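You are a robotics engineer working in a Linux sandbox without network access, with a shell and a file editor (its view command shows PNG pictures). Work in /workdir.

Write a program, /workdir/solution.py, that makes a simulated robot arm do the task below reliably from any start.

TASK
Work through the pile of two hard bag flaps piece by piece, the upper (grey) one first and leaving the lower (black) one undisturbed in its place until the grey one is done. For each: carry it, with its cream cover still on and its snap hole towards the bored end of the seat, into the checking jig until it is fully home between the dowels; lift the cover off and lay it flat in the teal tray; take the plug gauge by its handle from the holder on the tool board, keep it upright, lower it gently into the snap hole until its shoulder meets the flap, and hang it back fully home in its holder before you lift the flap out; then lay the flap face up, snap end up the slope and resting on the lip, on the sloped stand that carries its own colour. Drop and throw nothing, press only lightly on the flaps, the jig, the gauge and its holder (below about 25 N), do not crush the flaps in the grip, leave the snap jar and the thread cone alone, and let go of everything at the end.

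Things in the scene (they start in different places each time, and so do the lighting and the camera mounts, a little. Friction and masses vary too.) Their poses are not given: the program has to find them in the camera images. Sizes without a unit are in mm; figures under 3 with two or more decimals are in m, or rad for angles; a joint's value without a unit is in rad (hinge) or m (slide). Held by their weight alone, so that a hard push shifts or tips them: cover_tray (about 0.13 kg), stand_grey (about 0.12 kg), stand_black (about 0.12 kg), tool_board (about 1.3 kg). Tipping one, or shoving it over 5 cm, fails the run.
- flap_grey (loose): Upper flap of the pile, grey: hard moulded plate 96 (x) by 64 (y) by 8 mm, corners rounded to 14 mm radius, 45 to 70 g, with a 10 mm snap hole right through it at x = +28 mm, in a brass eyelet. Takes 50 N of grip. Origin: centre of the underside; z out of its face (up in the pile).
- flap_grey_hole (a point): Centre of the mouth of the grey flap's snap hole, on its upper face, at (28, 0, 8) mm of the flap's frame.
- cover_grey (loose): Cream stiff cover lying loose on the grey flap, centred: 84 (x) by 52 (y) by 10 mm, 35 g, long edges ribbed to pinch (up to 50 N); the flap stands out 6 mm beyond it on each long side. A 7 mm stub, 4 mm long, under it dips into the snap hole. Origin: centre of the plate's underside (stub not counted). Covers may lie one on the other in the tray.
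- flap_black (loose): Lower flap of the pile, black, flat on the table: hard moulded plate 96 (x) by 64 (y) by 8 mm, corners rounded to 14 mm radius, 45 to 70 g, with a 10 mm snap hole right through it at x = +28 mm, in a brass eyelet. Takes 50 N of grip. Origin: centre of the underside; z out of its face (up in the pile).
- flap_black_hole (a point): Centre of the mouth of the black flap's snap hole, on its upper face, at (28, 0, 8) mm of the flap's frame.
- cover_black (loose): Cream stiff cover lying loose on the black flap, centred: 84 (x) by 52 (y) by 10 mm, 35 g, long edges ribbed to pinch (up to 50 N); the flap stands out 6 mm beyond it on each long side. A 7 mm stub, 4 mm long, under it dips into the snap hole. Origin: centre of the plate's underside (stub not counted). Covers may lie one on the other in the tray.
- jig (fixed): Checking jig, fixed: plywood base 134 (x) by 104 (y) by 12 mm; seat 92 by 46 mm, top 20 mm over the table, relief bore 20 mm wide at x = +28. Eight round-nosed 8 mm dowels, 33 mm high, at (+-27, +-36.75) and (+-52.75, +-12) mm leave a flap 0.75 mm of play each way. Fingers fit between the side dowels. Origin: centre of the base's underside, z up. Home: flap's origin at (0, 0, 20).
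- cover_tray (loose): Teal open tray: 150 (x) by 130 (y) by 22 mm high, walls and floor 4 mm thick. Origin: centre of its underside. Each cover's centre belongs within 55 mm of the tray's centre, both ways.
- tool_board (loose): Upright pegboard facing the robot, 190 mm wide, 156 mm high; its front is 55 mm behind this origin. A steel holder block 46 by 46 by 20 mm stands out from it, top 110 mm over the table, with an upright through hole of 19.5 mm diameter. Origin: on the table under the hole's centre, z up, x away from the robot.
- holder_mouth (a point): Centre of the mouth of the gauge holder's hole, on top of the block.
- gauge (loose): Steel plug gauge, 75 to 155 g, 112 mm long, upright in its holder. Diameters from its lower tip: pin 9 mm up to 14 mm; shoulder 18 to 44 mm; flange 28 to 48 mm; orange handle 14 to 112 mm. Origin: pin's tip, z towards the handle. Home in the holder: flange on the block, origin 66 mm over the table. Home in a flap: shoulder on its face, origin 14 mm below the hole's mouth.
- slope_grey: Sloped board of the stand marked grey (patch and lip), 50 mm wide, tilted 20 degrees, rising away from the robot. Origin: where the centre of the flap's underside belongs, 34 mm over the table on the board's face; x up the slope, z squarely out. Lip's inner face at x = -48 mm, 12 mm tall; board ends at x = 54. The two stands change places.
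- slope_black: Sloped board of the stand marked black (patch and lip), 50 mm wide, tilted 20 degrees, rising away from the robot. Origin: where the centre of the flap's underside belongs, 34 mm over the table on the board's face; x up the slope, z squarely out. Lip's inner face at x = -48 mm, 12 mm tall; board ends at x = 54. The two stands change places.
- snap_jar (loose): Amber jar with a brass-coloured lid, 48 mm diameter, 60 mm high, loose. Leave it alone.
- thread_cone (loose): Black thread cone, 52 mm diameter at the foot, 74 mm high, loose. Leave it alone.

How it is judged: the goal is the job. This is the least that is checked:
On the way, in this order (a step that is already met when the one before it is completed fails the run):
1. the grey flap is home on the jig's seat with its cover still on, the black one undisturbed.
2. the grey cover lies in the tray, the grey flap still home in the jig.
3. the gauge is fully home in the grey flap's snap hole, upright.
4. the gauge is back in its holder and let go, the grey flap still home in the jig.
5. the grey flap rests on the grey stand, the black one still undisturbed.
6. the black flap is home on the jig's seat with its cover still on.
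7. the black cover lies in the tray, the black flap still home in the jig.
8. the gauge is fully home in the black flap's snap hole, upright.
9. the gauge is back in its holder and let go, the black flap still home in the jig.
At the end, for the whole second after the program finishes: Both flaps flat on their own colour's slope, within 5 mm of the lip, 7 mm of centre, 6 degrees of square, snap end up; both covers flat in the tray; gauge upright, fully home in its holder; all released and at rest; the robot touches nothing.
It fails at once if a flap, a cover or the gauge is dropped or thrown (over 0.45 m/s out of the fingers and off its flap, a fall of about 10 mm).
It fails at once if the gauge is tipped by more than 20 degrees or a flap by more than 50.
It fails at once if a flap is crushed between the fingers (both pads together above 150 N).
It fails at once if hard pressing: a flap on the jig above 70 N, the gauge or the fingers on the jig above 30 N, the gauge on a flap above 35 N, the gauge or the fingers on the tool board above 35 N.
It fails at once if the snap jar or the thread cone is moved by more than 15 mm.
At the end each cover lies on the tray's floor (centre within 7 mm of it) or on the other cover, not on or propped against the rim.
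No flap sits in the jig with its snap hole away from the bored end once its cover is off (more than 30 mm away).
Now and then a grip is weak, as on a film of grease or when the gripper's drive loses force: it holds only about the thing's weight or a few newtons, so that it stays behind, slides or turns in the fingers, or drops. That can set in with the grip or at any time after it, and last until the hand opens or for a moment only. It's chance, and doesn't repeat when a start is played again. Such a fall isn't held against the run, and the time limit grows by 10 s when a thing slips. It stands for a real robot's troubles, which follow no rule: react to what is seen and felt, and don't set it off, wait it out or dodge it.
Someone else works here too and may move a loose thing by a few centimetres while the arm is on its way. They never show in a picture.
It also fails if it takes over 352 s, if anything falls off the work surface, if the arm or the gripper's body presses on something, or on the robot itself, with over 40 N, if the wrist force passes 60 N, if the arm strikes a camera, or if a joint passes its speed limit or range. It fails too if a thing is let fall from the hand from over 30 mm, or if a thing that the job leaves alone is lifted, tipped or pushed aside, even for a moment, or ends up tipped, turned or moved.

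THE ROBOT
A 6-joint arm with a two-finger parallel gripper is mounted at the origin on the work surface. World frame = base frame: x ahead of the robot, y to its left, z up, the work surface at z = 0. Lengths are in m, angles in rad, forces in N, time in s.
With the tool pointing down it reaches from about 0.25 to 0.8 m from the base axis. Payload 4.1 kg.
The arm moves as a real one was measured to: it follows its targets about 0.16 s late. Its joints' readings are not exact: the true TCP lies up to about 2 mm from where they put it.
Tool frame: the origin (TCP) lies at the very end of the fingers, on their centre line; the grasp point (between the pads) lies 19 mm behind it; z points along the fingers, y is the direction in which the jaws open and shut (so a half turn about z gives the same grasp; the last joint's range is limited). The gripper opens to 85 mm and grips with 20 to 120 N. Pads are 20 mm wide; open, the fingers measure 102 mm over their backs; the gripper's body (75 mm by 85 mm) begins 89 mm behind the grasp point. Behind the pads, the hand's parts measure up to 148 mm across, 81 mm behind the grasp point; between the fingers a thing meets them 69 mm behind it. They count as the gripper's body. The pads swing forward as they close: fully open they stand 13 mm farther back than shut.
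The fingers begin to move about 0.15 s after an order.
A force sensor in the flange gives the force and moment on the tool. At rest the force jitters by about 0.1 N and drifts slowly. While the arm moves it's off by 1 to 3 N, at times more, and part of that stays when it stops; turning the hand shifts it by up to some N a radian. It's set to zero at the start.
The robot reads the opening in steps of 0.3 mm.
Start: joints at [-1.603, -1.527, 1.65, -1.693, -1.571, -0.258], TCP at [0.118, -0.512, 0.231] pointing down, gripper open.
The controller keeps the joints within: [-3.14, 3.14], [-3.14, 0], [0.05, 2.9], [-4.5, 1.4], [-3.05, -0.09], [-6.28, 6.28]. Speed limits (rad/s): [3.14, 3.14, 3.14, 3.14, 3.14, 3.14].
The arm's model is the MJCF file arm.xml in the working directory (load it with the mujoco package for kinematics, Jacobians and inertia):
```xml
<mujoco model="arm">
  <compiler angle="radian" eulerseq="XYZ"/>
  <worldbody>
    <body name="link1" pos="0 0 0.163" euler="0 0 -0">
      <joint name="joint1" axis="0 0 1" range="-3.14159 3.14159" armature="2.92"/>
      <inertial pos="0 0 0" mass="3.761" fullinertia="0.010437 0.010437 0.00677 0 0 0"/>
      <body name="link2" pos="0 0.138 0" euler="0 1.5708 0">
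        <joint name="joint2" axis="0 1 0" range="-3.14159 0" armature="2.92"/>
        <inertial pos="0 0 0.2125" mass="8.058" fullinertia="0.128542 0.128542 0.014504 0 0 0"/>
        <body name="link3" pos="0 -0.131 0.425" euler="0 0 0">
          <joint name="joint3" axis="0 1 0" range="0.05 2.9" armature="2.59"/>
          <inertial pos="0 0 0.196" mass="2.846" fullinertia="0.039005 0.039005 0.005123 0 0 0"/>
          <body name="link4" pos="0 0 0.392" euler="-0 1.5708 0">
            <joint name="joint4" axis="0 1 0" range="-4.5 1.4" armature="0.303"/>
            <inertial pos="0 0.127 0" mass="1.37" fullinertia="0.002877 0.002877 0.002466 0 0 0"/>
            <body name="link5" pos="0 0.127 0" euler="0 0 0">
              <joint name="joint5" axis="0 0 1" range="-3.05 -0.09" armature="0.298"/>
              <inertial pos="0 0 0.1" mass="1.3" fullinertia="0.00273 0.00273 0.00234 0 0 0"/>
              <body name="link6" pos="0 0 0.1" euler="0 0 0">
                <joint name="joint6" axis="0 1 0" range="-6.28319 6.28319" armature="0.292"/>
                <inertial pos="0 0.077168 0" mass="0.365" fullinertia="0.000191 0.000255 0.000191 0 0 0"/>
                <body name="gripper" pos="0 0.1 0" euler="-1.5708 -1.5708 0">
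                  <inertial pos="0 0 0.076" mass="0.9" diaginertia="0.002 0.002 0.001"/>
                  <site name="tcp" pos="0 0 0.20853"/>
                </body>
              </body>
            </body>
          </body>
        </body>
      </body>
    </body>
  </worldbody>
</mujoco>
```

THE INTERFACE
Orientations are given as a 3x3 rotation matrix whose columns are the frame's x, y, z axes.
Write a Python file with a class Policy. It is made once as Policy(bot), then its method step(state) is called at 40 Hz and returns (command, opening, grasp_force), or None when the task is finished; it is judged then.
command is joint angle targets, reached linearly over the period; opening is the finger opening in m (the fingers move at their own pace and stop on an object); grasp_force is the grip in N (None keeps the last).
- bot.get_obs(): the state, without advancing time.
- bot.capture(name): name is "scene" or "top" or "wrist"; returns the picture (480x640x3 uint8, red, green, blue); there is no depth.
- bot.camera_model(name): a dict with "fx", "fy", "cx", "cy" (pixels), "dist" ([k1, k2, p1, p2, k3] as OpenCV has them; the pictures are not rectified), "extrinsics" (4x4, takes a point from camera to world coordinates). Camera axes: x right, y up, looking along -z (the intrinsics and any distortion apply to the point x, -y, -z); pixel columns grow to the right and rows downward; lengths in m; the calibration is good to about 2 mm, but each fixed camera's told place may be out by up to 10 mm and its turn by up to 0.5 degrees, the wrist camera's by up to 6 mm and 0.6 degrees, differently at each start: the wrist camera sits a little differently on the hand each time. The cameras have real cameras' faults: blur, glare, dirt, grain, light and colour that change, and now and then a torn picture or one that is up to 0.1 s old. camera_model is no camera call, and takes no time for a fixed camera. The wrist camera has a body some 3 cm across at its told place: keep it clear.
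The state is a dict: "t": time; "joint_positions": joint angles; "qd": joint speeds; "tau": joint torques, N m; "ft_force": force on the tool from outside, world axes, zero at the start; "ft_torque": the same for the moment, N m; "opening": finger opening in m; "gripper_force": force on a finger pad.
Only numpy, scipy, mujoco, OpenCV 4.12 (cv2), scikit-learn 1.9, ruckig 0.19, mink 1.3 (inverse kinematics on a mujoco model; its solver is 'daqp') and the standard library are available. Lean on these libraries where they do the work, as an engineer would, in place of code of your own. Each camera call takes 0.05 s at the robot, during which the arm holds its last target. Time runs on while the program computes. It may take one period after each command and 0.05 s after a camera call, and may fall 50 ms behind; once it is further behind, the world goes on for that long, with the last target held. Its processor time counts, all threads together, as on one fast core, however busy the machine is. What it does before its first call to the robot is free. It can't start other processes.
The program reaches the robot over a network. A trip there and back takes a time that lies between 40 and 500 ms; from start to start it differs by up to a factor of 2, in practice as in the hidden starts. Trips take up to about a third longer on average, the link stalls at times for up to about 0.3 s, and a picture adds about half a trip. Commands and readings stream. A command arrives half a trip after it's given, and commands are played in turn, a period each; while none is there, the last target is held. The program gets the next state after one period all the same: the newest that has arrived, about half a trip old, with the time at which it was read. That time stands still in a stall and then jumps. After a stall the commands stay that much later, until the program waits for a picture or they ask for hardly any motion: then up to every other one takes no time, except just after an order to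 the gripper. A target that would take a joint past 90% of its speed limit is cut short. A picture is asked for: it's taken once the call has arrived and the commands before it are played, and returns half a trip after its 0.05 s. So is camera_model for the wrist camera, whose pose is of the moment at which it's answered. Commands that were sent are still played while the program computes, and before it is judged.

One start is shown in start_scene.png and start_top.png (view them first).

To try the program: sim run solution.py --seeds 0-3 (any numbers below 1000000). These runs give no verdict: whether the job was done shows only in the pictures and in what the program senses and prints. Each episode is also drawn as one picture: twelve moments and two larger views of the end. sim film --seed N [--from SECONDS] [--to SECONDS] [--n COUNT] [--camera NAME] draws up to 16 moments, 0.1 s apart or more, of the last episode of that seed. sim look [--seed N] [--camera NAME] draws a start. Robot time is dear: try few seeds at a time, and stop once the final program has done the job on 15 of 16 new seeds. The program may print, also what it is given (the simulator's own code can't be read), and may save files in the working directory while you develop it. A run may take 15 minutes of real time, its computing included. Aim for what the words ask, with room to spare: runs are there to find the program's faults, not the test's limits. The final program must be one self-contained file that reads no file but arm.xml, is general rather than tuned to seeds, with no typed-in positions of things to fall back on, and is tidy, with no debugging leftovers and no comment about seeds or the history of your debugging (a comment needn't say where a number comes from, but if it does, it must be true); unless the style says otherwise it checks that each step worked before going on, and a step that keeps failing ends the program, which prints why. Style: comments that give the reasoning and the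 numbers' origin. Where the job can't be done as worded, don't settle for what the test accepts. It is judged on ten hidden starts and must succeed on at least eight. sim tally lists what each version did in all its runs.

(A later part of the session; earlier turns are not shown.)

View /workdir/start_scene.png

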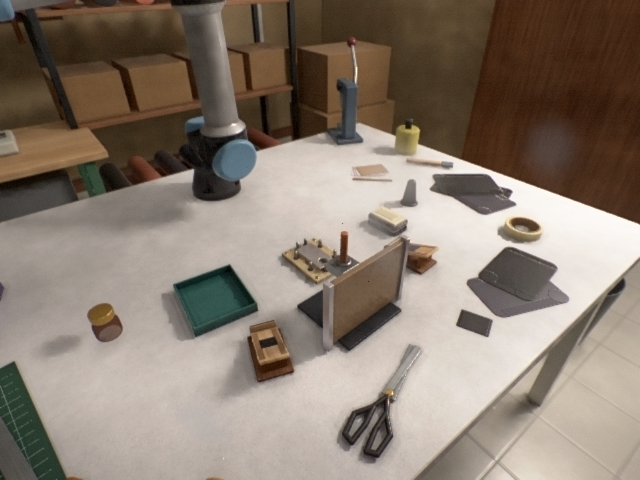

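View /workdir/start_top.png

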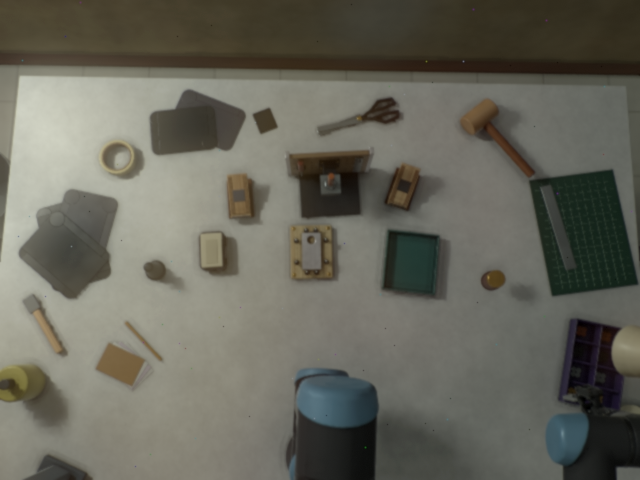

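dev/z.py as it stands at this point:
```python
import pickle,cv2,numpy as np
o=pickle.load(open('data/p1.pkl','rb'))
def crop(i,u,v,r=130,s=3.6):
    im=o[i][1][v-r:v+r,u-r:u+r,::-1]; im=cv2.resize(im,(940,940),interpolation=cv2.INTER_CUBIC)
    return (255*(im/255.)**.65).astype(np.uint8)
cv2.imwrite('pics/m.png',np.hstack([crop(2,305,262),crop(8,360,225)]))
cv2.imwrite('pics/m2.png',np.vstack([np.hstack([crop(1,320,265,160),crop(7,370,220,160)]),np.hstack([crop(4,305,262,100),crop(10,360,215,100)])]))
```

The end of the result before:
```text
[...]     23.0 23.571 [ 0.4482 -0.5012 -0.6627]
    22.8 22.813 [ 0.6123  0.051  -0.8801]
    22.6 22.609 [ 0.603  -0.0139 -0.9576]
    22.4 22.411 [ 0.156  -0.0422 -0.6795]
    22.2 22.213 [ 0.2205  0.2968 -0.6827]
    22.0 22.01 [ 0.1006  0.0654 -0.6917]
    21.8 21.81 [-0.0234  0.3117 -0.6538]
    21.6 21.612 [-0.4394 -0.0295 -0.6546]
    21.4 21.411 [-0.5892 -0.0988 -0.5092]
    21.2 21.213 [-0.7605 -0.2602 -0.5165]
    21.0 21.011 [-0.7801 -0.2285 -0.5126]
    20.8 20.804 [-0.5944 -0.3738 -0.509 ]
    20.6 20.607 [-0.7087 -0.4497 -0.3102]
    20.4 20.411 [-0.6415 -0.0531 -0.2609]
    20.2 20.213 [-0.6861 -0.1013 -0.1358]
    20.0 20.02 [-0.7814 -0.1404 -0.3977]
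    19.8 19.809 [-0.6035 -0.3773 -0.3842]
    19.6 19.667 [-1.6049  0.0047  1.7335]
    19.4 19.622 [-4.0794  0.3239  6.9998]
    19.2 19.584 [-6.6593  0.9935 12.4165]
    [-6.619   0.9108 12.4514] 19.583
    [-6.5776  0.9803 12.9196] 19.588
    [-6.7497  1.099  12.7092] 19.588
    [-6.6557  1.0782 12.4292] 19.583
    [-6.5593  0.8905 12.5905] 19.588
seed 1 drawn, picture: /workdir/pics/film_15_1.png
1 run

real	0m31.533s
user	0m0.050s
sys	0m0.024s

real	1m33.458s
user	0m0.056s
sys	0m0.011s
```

```bash
cd /workdir; cat > dev/z.py <<'E'
import pickle,cv2,numpy as np,glob
o=pickle.load(open('data/p3.pkl','rb'));ims=[x[0][:,:,::-1] for x in o]; ims.append(ims[0]*0)
cv2.imwrite('pics/m.png',np.vstack([np.hstack(ims[i:i+3]) for i in (0,3,6,9)]))
out=[]
for f in sorted(glob.glob('data/top_*')):
    im,c=pickle.load(open(f,'rb'))['top'];E=np.linalg.inv(c['extrinsics'])
    X,Y=np.meshgrid(np.arange(.75,.3,-.0015),np.arange(.48,-.48,-.0015),indexing='ij')
    P=np.stack([X,Y,X*0+.03],-1)@E[:3,:3].T+E[:3,3]
    u=c['cx']+c['fx']*P[...,0]/-P[...,2];v=c['cy']+c['fy']*P[...,1]/P[...,2]
    r=cv2.remap(im,u.astype('f'),v.astype('f'),cv2.INTER_CUBIC).astype('f')
    out.append(np.clip(r/np.median(r,(0,1))*170,0,255)[:,:,::-1])
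cv2.imwrite('pics/m2.png',np.vstack([np.hstack(out[i:i+3]) for i in (0,3,6,9)]))
E
python dev/z.py
```

View /workdir/pics/m.png

View /workdir/pics/m2.png

```text
[ WARN:0@0.946] global loadsave.cpp:1063 imwrite_ Unsupported depth image for selected encoder is fallbacked to CV_8U.
```

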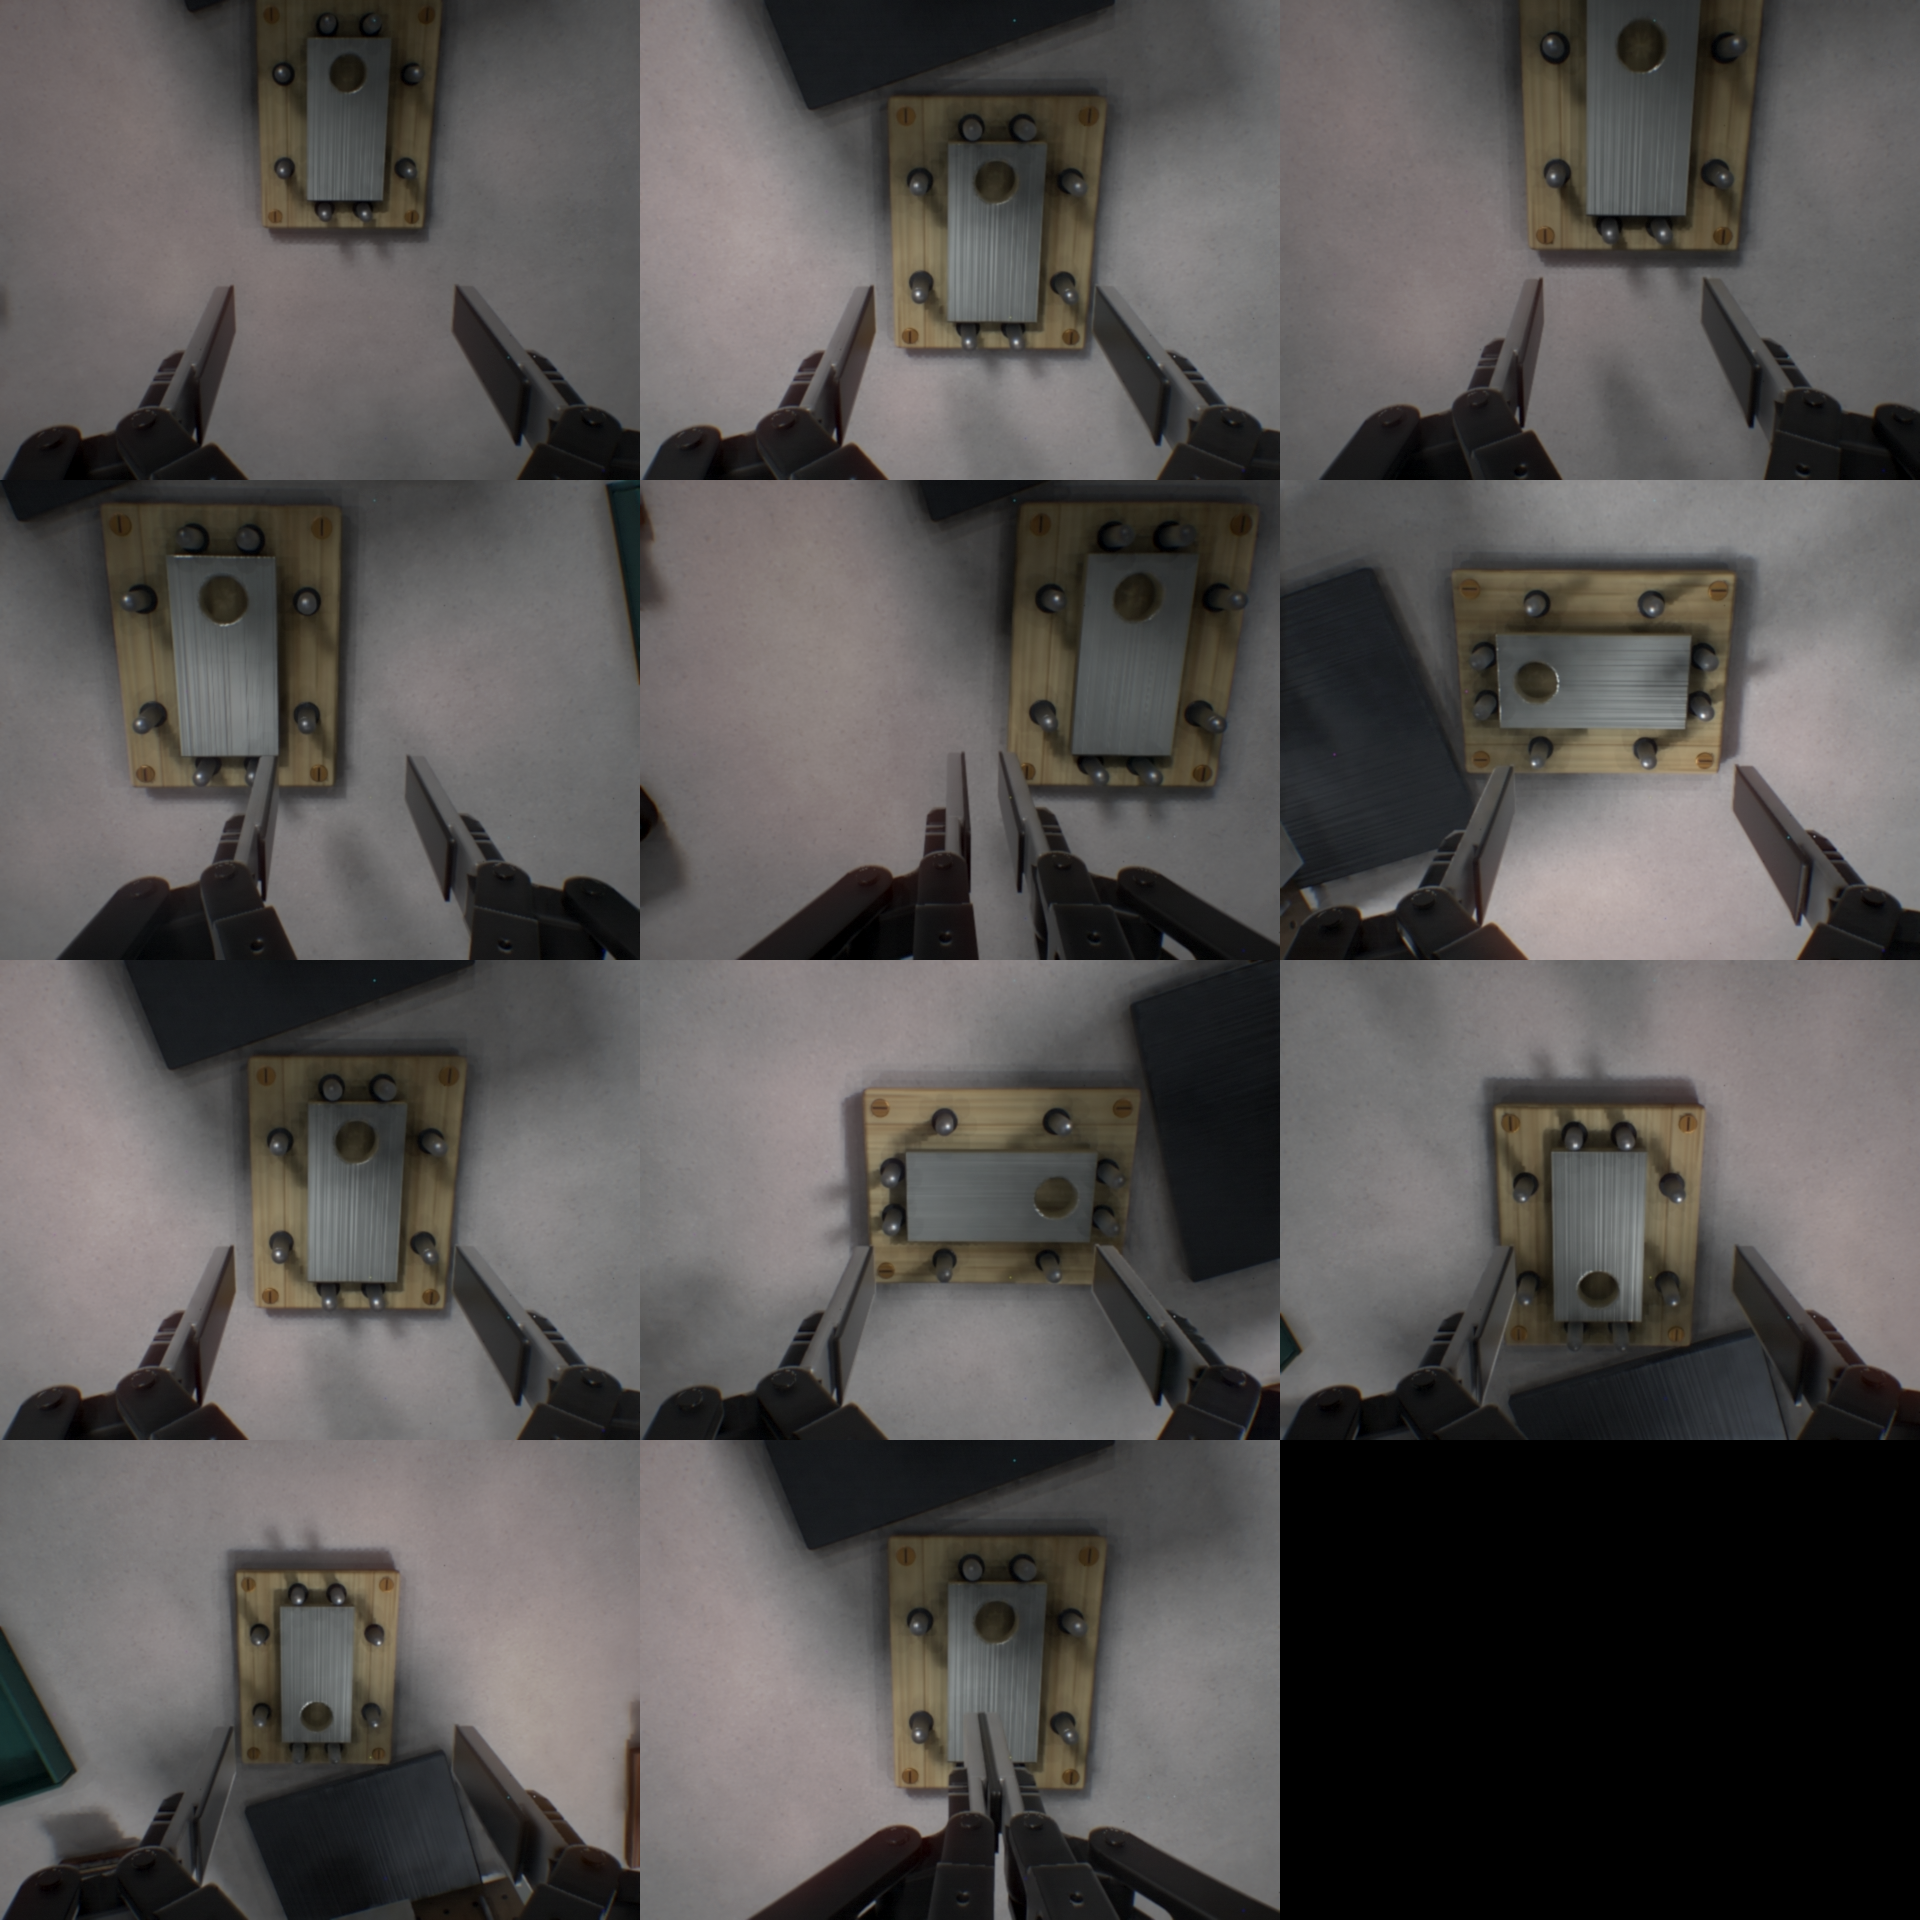

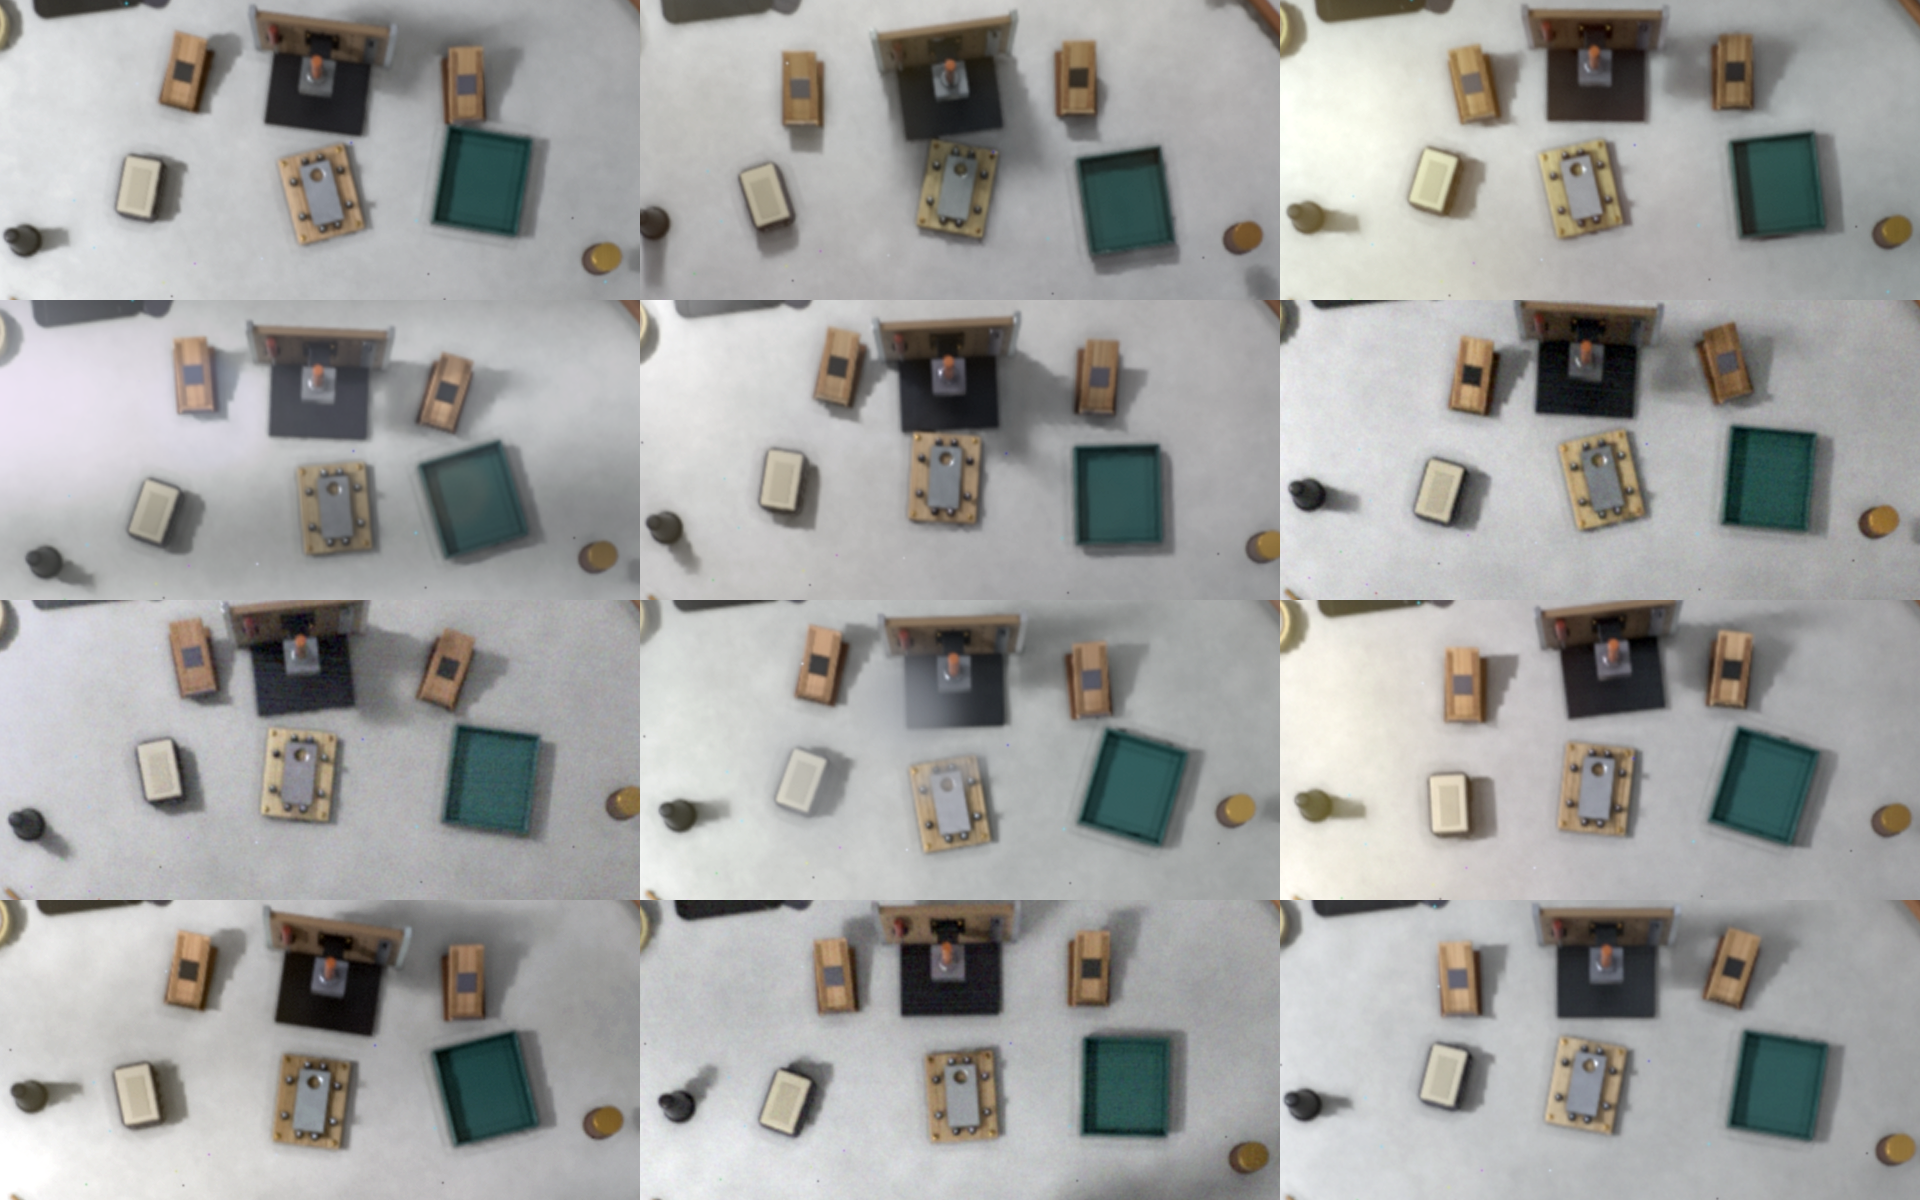

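```bash
cd /workdir; cat > dev/a_vision.py <<'E'
import cv2
import mink
import mujoco
import numpy as np
import ruckig
from scipy.optimize import least_squares
from scipy.spatial.transform import Rotation

cv2.setNumThreads(1)  # the time of all threads is charged, so more of them gain nothing

MM = 1e-3
DEG = np.pi / 180
inv = np.linalg.inv
norm = np.linalg.norm


# ---------------------------------------------------------------- poses (4x4, metres)

def pose(x=0.0, y=0.0, z=0.0, yaw=0.0, pitch=0.0):
    T = np.eye(4)
    T[:3, :3] = Rotation.from_euler("ZY", [yaw, pitch]).as_matrix()
    T[:3, 3] = x, y, z
    return T


def nudge(v):
    """The pose made of a shift v[:3] and a rotation vector v[3:]."""
    T = np.eye(4)
    T[:3, :3] = cv2.Rodrigues(np.array(v[3:], float))[0]
    T[:3, 3] = v[:3]
    return T


def offset(A, B):
    """Shift and rotation vector from A to B, in A's axes."""
    D = inv(A) @ B
    return np.r_[D[:3, 3], Rotation.from_matrix(D[:3, :3]).as_rotvec()]


def apply(T, points):
    return points @ T[:3, :3].T + T[:3, 3]


def raised(T, dz):
    return pose(z=dz) @ T


def at_height(T, z):
    return raised(T, z - T[2, 3])


def yaw_of(T):
    return np.arctan2(T[1, 0], T[0, 0])


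def tilt_of(T):
    return np.arccos(np.clip(T[2, 2], -1, 1))


def levelled(T):
    return pose(*T[:3, 3], yaw_of(T))


def apart(A, B):
    return norm(A[:2, 3] - B[:2, 3])


# ---------------------------------------------------------------- shapes (sizes in mm)

def box(length, width, x=0, y=0):
    return np.array([[1, 1], [-1, 1], [-1, -1], [1, -1]]) * [length / 2, width / 2] + [x, y]


def disc(diameter, x=0, y=0, sides=24):
    a = np.arange(sides) * 2 * np.pi / sides
    return np.c_[np.cos(a), np.sin(a)] * diameter / 2 + [x, y]


def rounded(length, width, radius):
    arc = np.linspace(0, np.pi / 2, 8)
    return np.vstack([c + radius * np.c_[np.cos(arc + k * np.pi / 2), np.sin(arc + k * np.pi / 2)]
                      for k, c in enumerate(box(length - 2 * radius, width - 2 * radius))])


LIGHTER, DARKER = 1, -1  # a face against what lies round it, where that holds in any light


class Shape:
    """A thing as the cameras see it: points along its edges, convex solids that can hide
    them, and roughly coloured faces. `level` is the height at which most edges lie."""

    def __init__(self, level=0):
        self.level = level * MM
        self.point, self.along, self.out = (np.zeros((0, 3)) for _ in range(3))
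        self.shade = np.zeros(0)
        self.solids, self.faces = [], []

    def edge(self, outline, z, shade=0, frame=np.eye(4), spacing=3.0):
        """Sample an anticlockwise outline."""
        corners = np.c_[outline, np.full(len(outline), z)]
        for a, b in zip(corners, np.roll(corners, -1, 0)):
            n = max(1, round(norm(b - a) / spacing))
            points = a + np.outer((np.arange(n) + 0.5) / n, b - a)
            along = (b - a) / norm(b - a)
            out = np.cross(along, [0, 0, 1])
            self.point = np.r_[self.point, apply(frame, points * MM)]
            self.along = np.r_[self.along, [frame[:3, :3] @ along] * n]
            self.out = np.r_[self.out, [frame[:3, :3] @ out] * n]
            self.shade = np.r_[self.shade, [shade] * n]
        return self

    def solid(self, outline, z0, z1, frame=np.eye(4)):
        """A convex prism, kept as the planes that bound it."""
        side = np.roll(outline, -1, 0) - outline
        out = np.c_[side[:, 1], -side[:, 0]] / norm(side, axis=1)[:, None]
        planes = np.r_[np.c_[out, np.zeros(len(out)), -(out * outline).sum(1) * MM],
                       [[0, 0, 1, -z1 * MM], [0, 0, -1, z0 * MM]]]
        self.solids.append(planes @ inv(frame))
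        return self

    def face(self, outline, z, colour, frame=np.eye(4)):
        """A face whose colour is given as a share of the table's red, green and blue."""
        self.faces.append((apply(frame, np.c_[outline, np.full(len(outline), z)] * MM), colour))
        return self

    def add(self, other, frame=np.eye(4)):
        self.point = np.r_[self.point, apply(frame, other.point)]
        self.along = np.r_[self.along, other.along @ frame[:3, :3].T]
        self.out = np.r_[self.out, other.out @ frame[:3, :3].T]
        self.shade = np.r_[self.shade, other.shade]
        self.solids += [planes @ inv(frame) for planes in other.solids]
        self.faces += [(apply(frame, corners), colour) for corners, colour in other.faces]
        return self

    def hides(self, T, points, eye):
        """Which world points this shape, standing at T, hides from the eye."""
        points, eye = apply(inv(T), points), apply(inv(T), eye)
        hidden = np.zeros(len(points), bool)
        for planes in self.solids:
            # Shrunk a little, so that a solid does not hide its own edges.
            outside = points @ planes[:, :3].T + planes[:, 3] + 0.05 * MM
            rate = (eye - points) @ planes[:, :3].T + 1e-12
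            crossing = -outside / rate
            enters = np.where(rate < 0, crossing, 0).max(1).clip(0)
            hidden |= enters < np.where(rate > 0, crossing, 1).min(1)
        return hidden


#SHAPES


# ---------------------------------------------------------------- pictures

class View:
    """One undistorted picture. The camera stands at `carrier @ mount`; `blockers` are
    (shape, pose) pairs known to be in the way."""

    def __init__(self, rgb, model, carrier, mount, blockers=()):
        self.K = np.array([[model["fx"], 0, model["cx"]], [0, model["fy"], model["cy"]], [0, 0, 1]])
        maps = cv2.initUndistortRectifyMap(self.K, np.array(model["dist"]), None, self.K,
                                           rgb.shape[1::-1], cv2.CV_32FC1)
        self.rgb = cv2.remap(rgb.astype(np.float32), *maps, cv2.INTER_CUBIC,
                             borderMode=cv2.BORDER_REPLICATE).clip(0)
        # Brightness and two colour differences. Colour weighs more, as shadows hardly change it.
        self.tone = cv2.transform(self.rgb, np.array([[0.25, 0.5, 0.25], [1, -1, 0], [0.6, 0.6, -1.2]]))
        self.carrier, self.mount, self.blockers = carrier, mount, list(blockers)

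    @property
    def eye(self):
        return (self.carrier @ self.mount)[:3, 3]

    def matrix(self, mount=None):
        camera = self.carrier @ (self.mount if mount is None else mount)
        return self.K @ np.diag([1, -1, -1]) @ inv(camera)[:3]

    def project(self, points, mount=None):
        p = apply(self.matrix(mount), points)
        return p[:, :2] / p[:, 2:]

    def cast(self, points, z):
        """Where the lines of sight through the points meet the level z."""
        rays = points - self.eye
        return (self.eye + rays * (z - self.eye[2]) / rays[:, 2:])[:, :2]

    def plan(self, image, corner, z, cell, size):
        """The image as a map of the level z: columns along x and rows along y from `corner`."""
        H = self.matrix() @ np.array([[cell, 0, corner[0]], [0, cell, corner[1]], [0, 0, z], [0, 0, 1]])
        return cv2.warpPerspective(image, H, size, flags=cv2.INTER_LINEAR | cv2.WARP_INVERSE_MAP,
                                   borderMode=cv2.BORDER_REPLICATE)

    def visible(self, shape, T, anywhere=False):
        """Indices of the edge points in sight; `anywhere` leaves out only those the shape hides itself."""
        points = apply(T, shape.point)
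        seen = ~shape.hides(T, points, self.eye)
        if not anywhere:
            uv = self.project(points)
            seen &= ((uv > 14) & (uv < np.array(self.rgb.shape[1::-1]) - 14)).all(1)
            for blocker, where in self.blockers:
                seen &= ~blocker.hides(where, points, self.eye)
        return np.flatnonzero(seen)

    def colour(self, points):
        uv = self.project(points).astype(np.float32)
        return np.median(cv2.remap(self.rgb, uv[None], None, cv2.INTER_LINEAR)[0], 0)

    def edges(self, shape, T, reach):
        """Look `reach` pixels to both sides of each edge point for a step in the picture.
        Returns the points' indices, the steps' pixels, the normals, and whether there was a step."""
        index = self.visible(shape, T)
        if not len(index):
            return index, np.zeros((0, 2)), np.zeros((0, 2)), np.zeros(0, bool)
        points = shape.point[index]
        uv = self.project(apply(T, points))
        along = self.project(apply(T, points + MM * shape.along[index])) - uv
        along /= norm(along, axis=1)[:, None]
        normal = np.c_[along[:, 1], -along[:, 0]]
        outward = self.project(apply(T, points + MM * shape.out[index])) - uv
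        normal *= np.where((normal * outward).sum(1) < 0, -1, 1)[:, None]
        across = np.arange(-reach - 1.5, reach + 1.6, 0.5)
        grid = (uv[:, None, None] + normal[:, None, None] * across[:, None, None]
                + along[:, None, None] * np.arange(-2, 3)[:, None])
        strip = cv2.remap(self.tone, grid.reshape(len(uv), -1, 2).astype(np.float32), None,
                          cv2.INTER_CUBIC, borderMode=cv2.BORDER_REPLICATE)
        profile = strip.reshape(len(uv), len(across), -1, 3).mean(2)
        step, across = profile[:, :-4] - profile[:, 4:], across[2:-2]
        size = norm(step, axis=2) * (step[..., 0] * shape.shade[index, None] >= 0)
        left, middle, right = size[:, :-2], size[:, 1:-1], size[:, 2:]
        peaks = middle * (middle > left) * (middle >= right)
        best = (peaks * np.exp(-(across[1:-1] / reach) ** 2)).argmax(1)
        row = np.arange(len(uv)), best
        bend = np.minimum(left[row] - 2 * middle[row] + right[row], -1e-6)
        shift = across[1:-1][best] + (0.25 * (left[row] - right[row]) / bend).clip(-0.5, 0.5)
        return index, uv + normal * shift[:, None], normal, peaks[row] > EDGE_STEP


EDGE_STEP = 3.0  # grey levels: the least step that stands clear of the grain


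def fit(shape, T, views, spread, reaches=(5, 3, 2), mount_spread=None):
    """Refine the pose T on the edges in the views. `spread` is how far each of its six
    coordinates is expected to be off. With `mount_spread` the camera's mount is fitted too,
    and stored in the views. Returns the pose and the share of edge points within a pixel."""
    spread = np.r_[spread, [] if mount_spread is None else mount_spread]
    start_mount = views[0].mount

    def unpack(x):
        v = x * spread
        return T @ nudge(v[:6]), None if mount_spread is None else start_mount @ nudge(v[6:])

    def misses(x, matches):
        where, mount = unpack(x)
        return np.concatenate([
            ((view.project(apply(where, shape.point[index[ok]]), mount) - uv[ok]) * normal[ok]).sum(1)
            for view, (index, uv, normal, ok) in zip(views, matches)])

    def residuals(x, matches, scale):
        # Cauchy loss on the edges only, so that shadows and neighbours pull little.
        miss = misses(x, matches) / scale
        return np.r_[np.sign(miss) * np.sqrt(np.log1p(miss ** 2)), x]

    x = np.zeros(len(spread))
    for reach in reaches:
        matches = [view.edges(shape, unpack(x)[0], reach) for view in views]
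        x = least_squares(residuals, x, args=(matches, 0.3 * reach), method="lm", ftol=1e-4).x
        if mount_spread is not None:
            for view in views:
                view.mount = unpack(x)[1]
    # A handful of points proves nothing, however well they fit.
    looked_at = max(sum(len(match[0]) for match in matches), 20)
    return unpack(x)[0], (np.abs(misses(x, matches)) < 1).sum() / looked_at


def candidates(shape, T, view, reach, turn, count=3):
    """The likeliest poses within `reach` and `turn` of T, by sliding the shape's edges over
    a map of the picture's edge directions."""
    cell, bins = 1.0 * MM, 8
    z = T[2, 3] + shape.level
    stamps = []
    for angle in np.linspace(-turn, turn, 2 * round(turn / (2.5 * DEG)) + 1):
        turned = pose(*T[:3, 3], angle) @ pose(*-T[:3, 3]) @ T
        index = view.visible(shape, turned, anywhere=True)
        index = index[::1 + len(index) // 160]
        xy = view.cast(apply(turned, shape.point[index]), z)
        along = view.cast(apply(turned, shape.point[index] + MM * shape.along[index]), z) - xy
        direction = np.round(np.arctan2(along[:, 0], -along[:, 1]) / np.pi * bins).astype(int) % bins
        stamps.append((turned, np.round((xy - T[:2, 3]) / cell).astype(int), direction))
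    span, half = round(reach / cell), max(np.abs(cells).max() for _, cells, _ in stamps)
    side, width = 2 * (span + half) + 1, 2 * span + 1
    plan = view.plan(cv2.GaussianBlur(view.tone, (0, 0), 1.0), T[:2, 3] - (span + half) * cell, z,
                     cell, (side, side))
    gx, gy = cv2.Sobel(plan, -1, 1, 0, scale=0.25), cv2.Sobel(plan, -1, 0, 1, scale=0.25)
    size = np.sqrt((gx ** 2 + gy ** 2).sum(2)) + 1e-6
    maps = []
    for angle in np.arange(bins, dtype=np.float32) * np.pi / bins:
        # Saturated, so that a faint edge counts nearly as much as a bold one.
        agreement = (norm(gx * np.cos(angle) + gy * np.sin(angle), axis=2) / size) ** 4
        response = cv2.dilate(agreement * size ** 2 / (size ** 2 + (2 * EDGE_STEP) ** 2), np.ones((2, 2)))
        response = cv2.blur(response, (2, 2), anchor=(0, 0))
        maps.append(response - 0.5 * cv2.blur(response, (11, 11)))  # texture fits anything: discount it
    scores = np.zeros((len(stamps), width, width), np.float32)
    for score, (_, cells, direction) in zip(scores, stamps):
        for (x, y), k in zip(cells + half, direction):
            score += maps[k][y:y + width, x:x + width]
        score /= len(cells)
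    poses = []
    for _ in range(count):
        k, y, x = np.unravel_index(scores.argmax(), scores.shape)
        poses.append(pose((x - span) * cell, (y - span) * cell) @ stamps[k][0])
        scores[:, max(y - 3, 0):y + 4, max(x - 3, 0):x + 4] = -1
    return poses


def find(shape, T, view, spread, reach=60 * MM, turn=25 * DEG):
    """Search round T, refine the likeliest poses and keep the one that fits best."""
    return max((fit(shape, guess, [view], spread) for guess in candidates(shape, T, view, reach, turn)),
               key=lambda result: result[1])
E
cat > dev/b_shapes.py <<'E'
DOWELS = [(sx * x, sy * y) for x, y in ((27, 36.75), (52.75, 12)) for sx in (1, -1) for sy in (1, -1)]
JIG = Shape(16).edge(box(134, 104), 12).edge(box(92, 46), 20).edge(disc(20, 28), 20).solid(box(92, 46), 12, 20)
for c in DOWELS: JIG.solid(disc(9,*c,8),12,33)
def fingers(opening):
    s=Shape(); w=opening/MM/2; tip=-(57.2-np.sqrt(57.5**2-(w-5.5)**2))
    for k in (1,-1):
        s.solid(box(26,14,0,k*(w+4)),tip-70,tip+2).solid(box(44,90,0,k*(w+40)),-140,tip-58)
    return s
E
cat > dev/lib.py <<'E'
import pickle,glob,time,sys
exec(open('dev/a_vision.py').read().replace('#SHAPES',open('dev/b_shapes.py').read()))
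np.set_printoptions(precision=3,suppress=True,linewidth=170)
_m=mujoco.MjModel.from_xml_path('arm.xml'); _d=mujoco.MjData(_m)
def fk(q):
    _d.qpos[:]=q; mujoco.mj_kinematics(_m,_d)
    T=np.eye(4);T[:3,:3]=_d.site_xmat[0].reshape(3,3);T[:3,3]=_d.site_xpos[0]; return T
def mkview(im,c,o,mount=None):
    T=fk(o['joint_positions']); return View(im,c,T,inv(T)@c['extrinsics'] if mount is None else mount,[(fingers(o['opening']),T)])
def sh(T): return np.r_[T[:3,3]*1e3,Rotation.from_matrix(T[:3,:3]).as_euler('ZYX',degrees=True)]
def so(v): return np.r_[v[:3]*1e3,v[3:]/DEG]
def draw(view,shape,T,size=640,pad=25,full=False):
    idx,uv,n,ok=view.edges(shape,T,2); p=view.project(apply(T,shape.point[idx])); al=view.project(apply(T,shape.point))
    if len(p)==0: p=al[:0]
    lo=al.min(0)-pad;hi=al.max(0)+pad;c=(lo+hi)/2;r=min((hi-lo).max()/2,330)
    if full: c=np.array([320,240.]);r=320
    s=size/2/r
    A=np.array([[s,0,size/2-s*c[0]],[0,s,size/2-s*c[1]]]);im=cv2.warpAffine(view.rgb,A,(size,size),flags=cv2.INTER_CUBIC)
    im=np.ascontiguousarray((255*(im.clip(0,255)/255)**.7).astype(np.uint8)[:,:,::-1])
    for a,b,k in zip(p,uv,ok):
        cv2.circle(im,tuple(np.round((A[:,:2]@a+A[:,2])*16).astype(int)),20,(0,255,0) if k and norm(a-b)<1 else (0,0,255),-1,cv2.LINE_AA,4)
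    return im
def grid(ims,n,f='pics/m.png'):
    ims=list(ims)
    while len(ims)%n: ims.append(ims[0]*0)
    cv2.imwrite(f,np.vstack([np.hstack(ims[i:i+n]) for i in range(0,len(ims),n)]))
def rect(view,T,z,half=75,s=6):
    n=2*half*s; H=view.matrix()@T@np.array([[MM/s,0,-half*MM],[0,-MM/s,half*MM],[0,0,z*MM],[0,0,1]])
    im=cv2.warpPerspective(view.rgb,H,(n,n),flags=cv2.INTER_CUBIC|cv2.WARP_INVERSE_MAP)
    im=np.ascontiguousarray((255*(im.clip(0,255)/255)**.7).astype(np.uint8)[:,:,::-1])
    for x in range(-half//10*10+10,half,10):
        for y in range(-half//10*10+10,half,10): cv2.circle(im,((x+half)*s,(y+half)*s),1 if x or y else 3,(255,0,0),-1)
    return im
E
cat > dev/t1.py <<'E'
exec(open('dev/lib.py').read())
V=[mkview(*x) for x in pickle.load(open('data/p3.pkl','rb'))]
FREE=np.r_[[10*MM]*3,[2*DEG,2*DEG,10*DEG]]
Ts=[]
for v in V:
    t=time.process_time();T,q=find(JIG,pose(.466,0,0,-.1),v,FREE);Ts.append(T);print(sh(T),round(q,2),time.process_time()-t)
m0=V[0].mount
def res(x): return np.concatenate([offset(Ts[1]@nudge(x[:6]),v.carrier@m0@nudge(x[6:])@inv(v.carrier@m0)@T)*[1,1,.3,.02,.02,.05] for v,T in zip(V,Ts)]+[x[6:]*.02])
x=least_squares(res,np.zeros(12)).x
for v in V: v.mount=m0@nudge(x[6:])
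t=time.process_time()
J,q=fit(JIG,at_height(Ts[1]@nudge(x[:6]),0),V,np.r_[5*MM,5*MM,.01*MM,1*DEG,1*DEG,3*DEG],mount_spread=np.r_[[5*MM]*3,[1*DEG]*3],reaches=(5,3,2,2))
print(sh(J),q,so(offset(m0,V[0].mount)),time.process_time()-t)
for v in V:
    T,q=fit(JIG,J,[v],np.r_[5*MM,5*MM,1e-6,1e-6,1e-6,3*DEG]);T2,q2=fit(JIG,J,[v],FREE);print(so(offset(J,T))[[0,1,5]],round(q,2),so(offset(J,T2)))
pickle.dump((J,V[0].mount),open('data/cal1.pkl','wb'))
grid([rect(V[1],J,12),rect(V[7],J,12),draw(V[1],JIG,J,900),draw(V[8],JIG,J,900)],2)
E
python dev/t1.py
```

View /workdir/pics/m.png

```text
[476.906  -5.892  -3.199 -10.193  -0.746   1.722] 0.84 0.16134900900000004
[476.312  -6.496  -2.691 -10.102   0.089   0.759] 0.74 0.21077464499999987
[476.84   -6.316  -2.583 -10.071  -1.995   0.922] 0.77 0.18383738700000007
[476.344  -6.18   -2.614  -9.884   0.597   0.851] 0.69 0.1859933709999999
[476.88   -5.757  -0.375 -10.048   0.041   1.677] 0.72 0.16699633999999985
[483.771  -7.467  -2.152  -9.87    0.067  -0.048] 0.69 0.17258648600000015
[476.267  -6.565  -2.711 -10.097   0.076   0.674] 0.75 0.17924211199999984
[477.493 -12.942   1.675 -10.247   0.036   2.272] 0.7 0.1661578509999999
[479.657 -14.12   -1.598 -10.683  -3.869  -0.72 ] 0.71 0.19424355500000035
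[484.24  -14.479  -4.444 -10.177  -0.757  -0.013] 0.7 0.16325045400000038
[476.427  -6.534  -3.071 -10.062  -0.399   0.686] 0.76 0.17987104799999987
[479.78  -10.621   0.003 -10.297  -0.275   0.51 ] 0.6986095452837279 [ 3.318  2.717  3.256  0.12  -0.033 -0.312] 0.36121229899999996
[0.487 0.152 0.061] 0.81 [ 0.428  0.335 -0.835  1.114 -0.606 -0.176]
[-0.084 -0.017  0.004] 0.76 [-0.175 -0.029 -0.382 -0.028  0.28  -0.031]
[0.718 0.013 0.103] 0.65 [ 0.288  0.005 -0.204  0.309 -1.84  -0.041]
[ 0.214  0.123 -0.004] 0.73 [ 0.147  0.226 -0.568  0.188  0.52   0.044]
[ 0.061 -0.188  0.007] 0.63 [-0.073  0.753  2.074  1.061  0.181 -0.048]
[-0.19  -0.086  0.158] 0.7 [-0.165 -0.237  0.094 -0.64   0.311  0.121]
[-0.115 -0.078 -0.011] 0.75 [-0.207 -0.1   -0.427 -0.072  0.268 -0.042]
[-0.067 -0.056 -0.114] 0.65 [-0.179  0.636  1.933  0.897  1.337 -0.461]
[ 0.042 -0.043 -0.127] 0.74 [-0.951 -0.708  3.229 -2.058  0.899 -0.142]
[ 0.179  0.14  -0.171] 0.78 [ 0.954  0.444 -2.416 -0.39  -0.346 -0.127]
[-0.095  0.003  0.038] 0.75 [-0.066  0.    -0.79   0.121 -0.251 -0.047]
```

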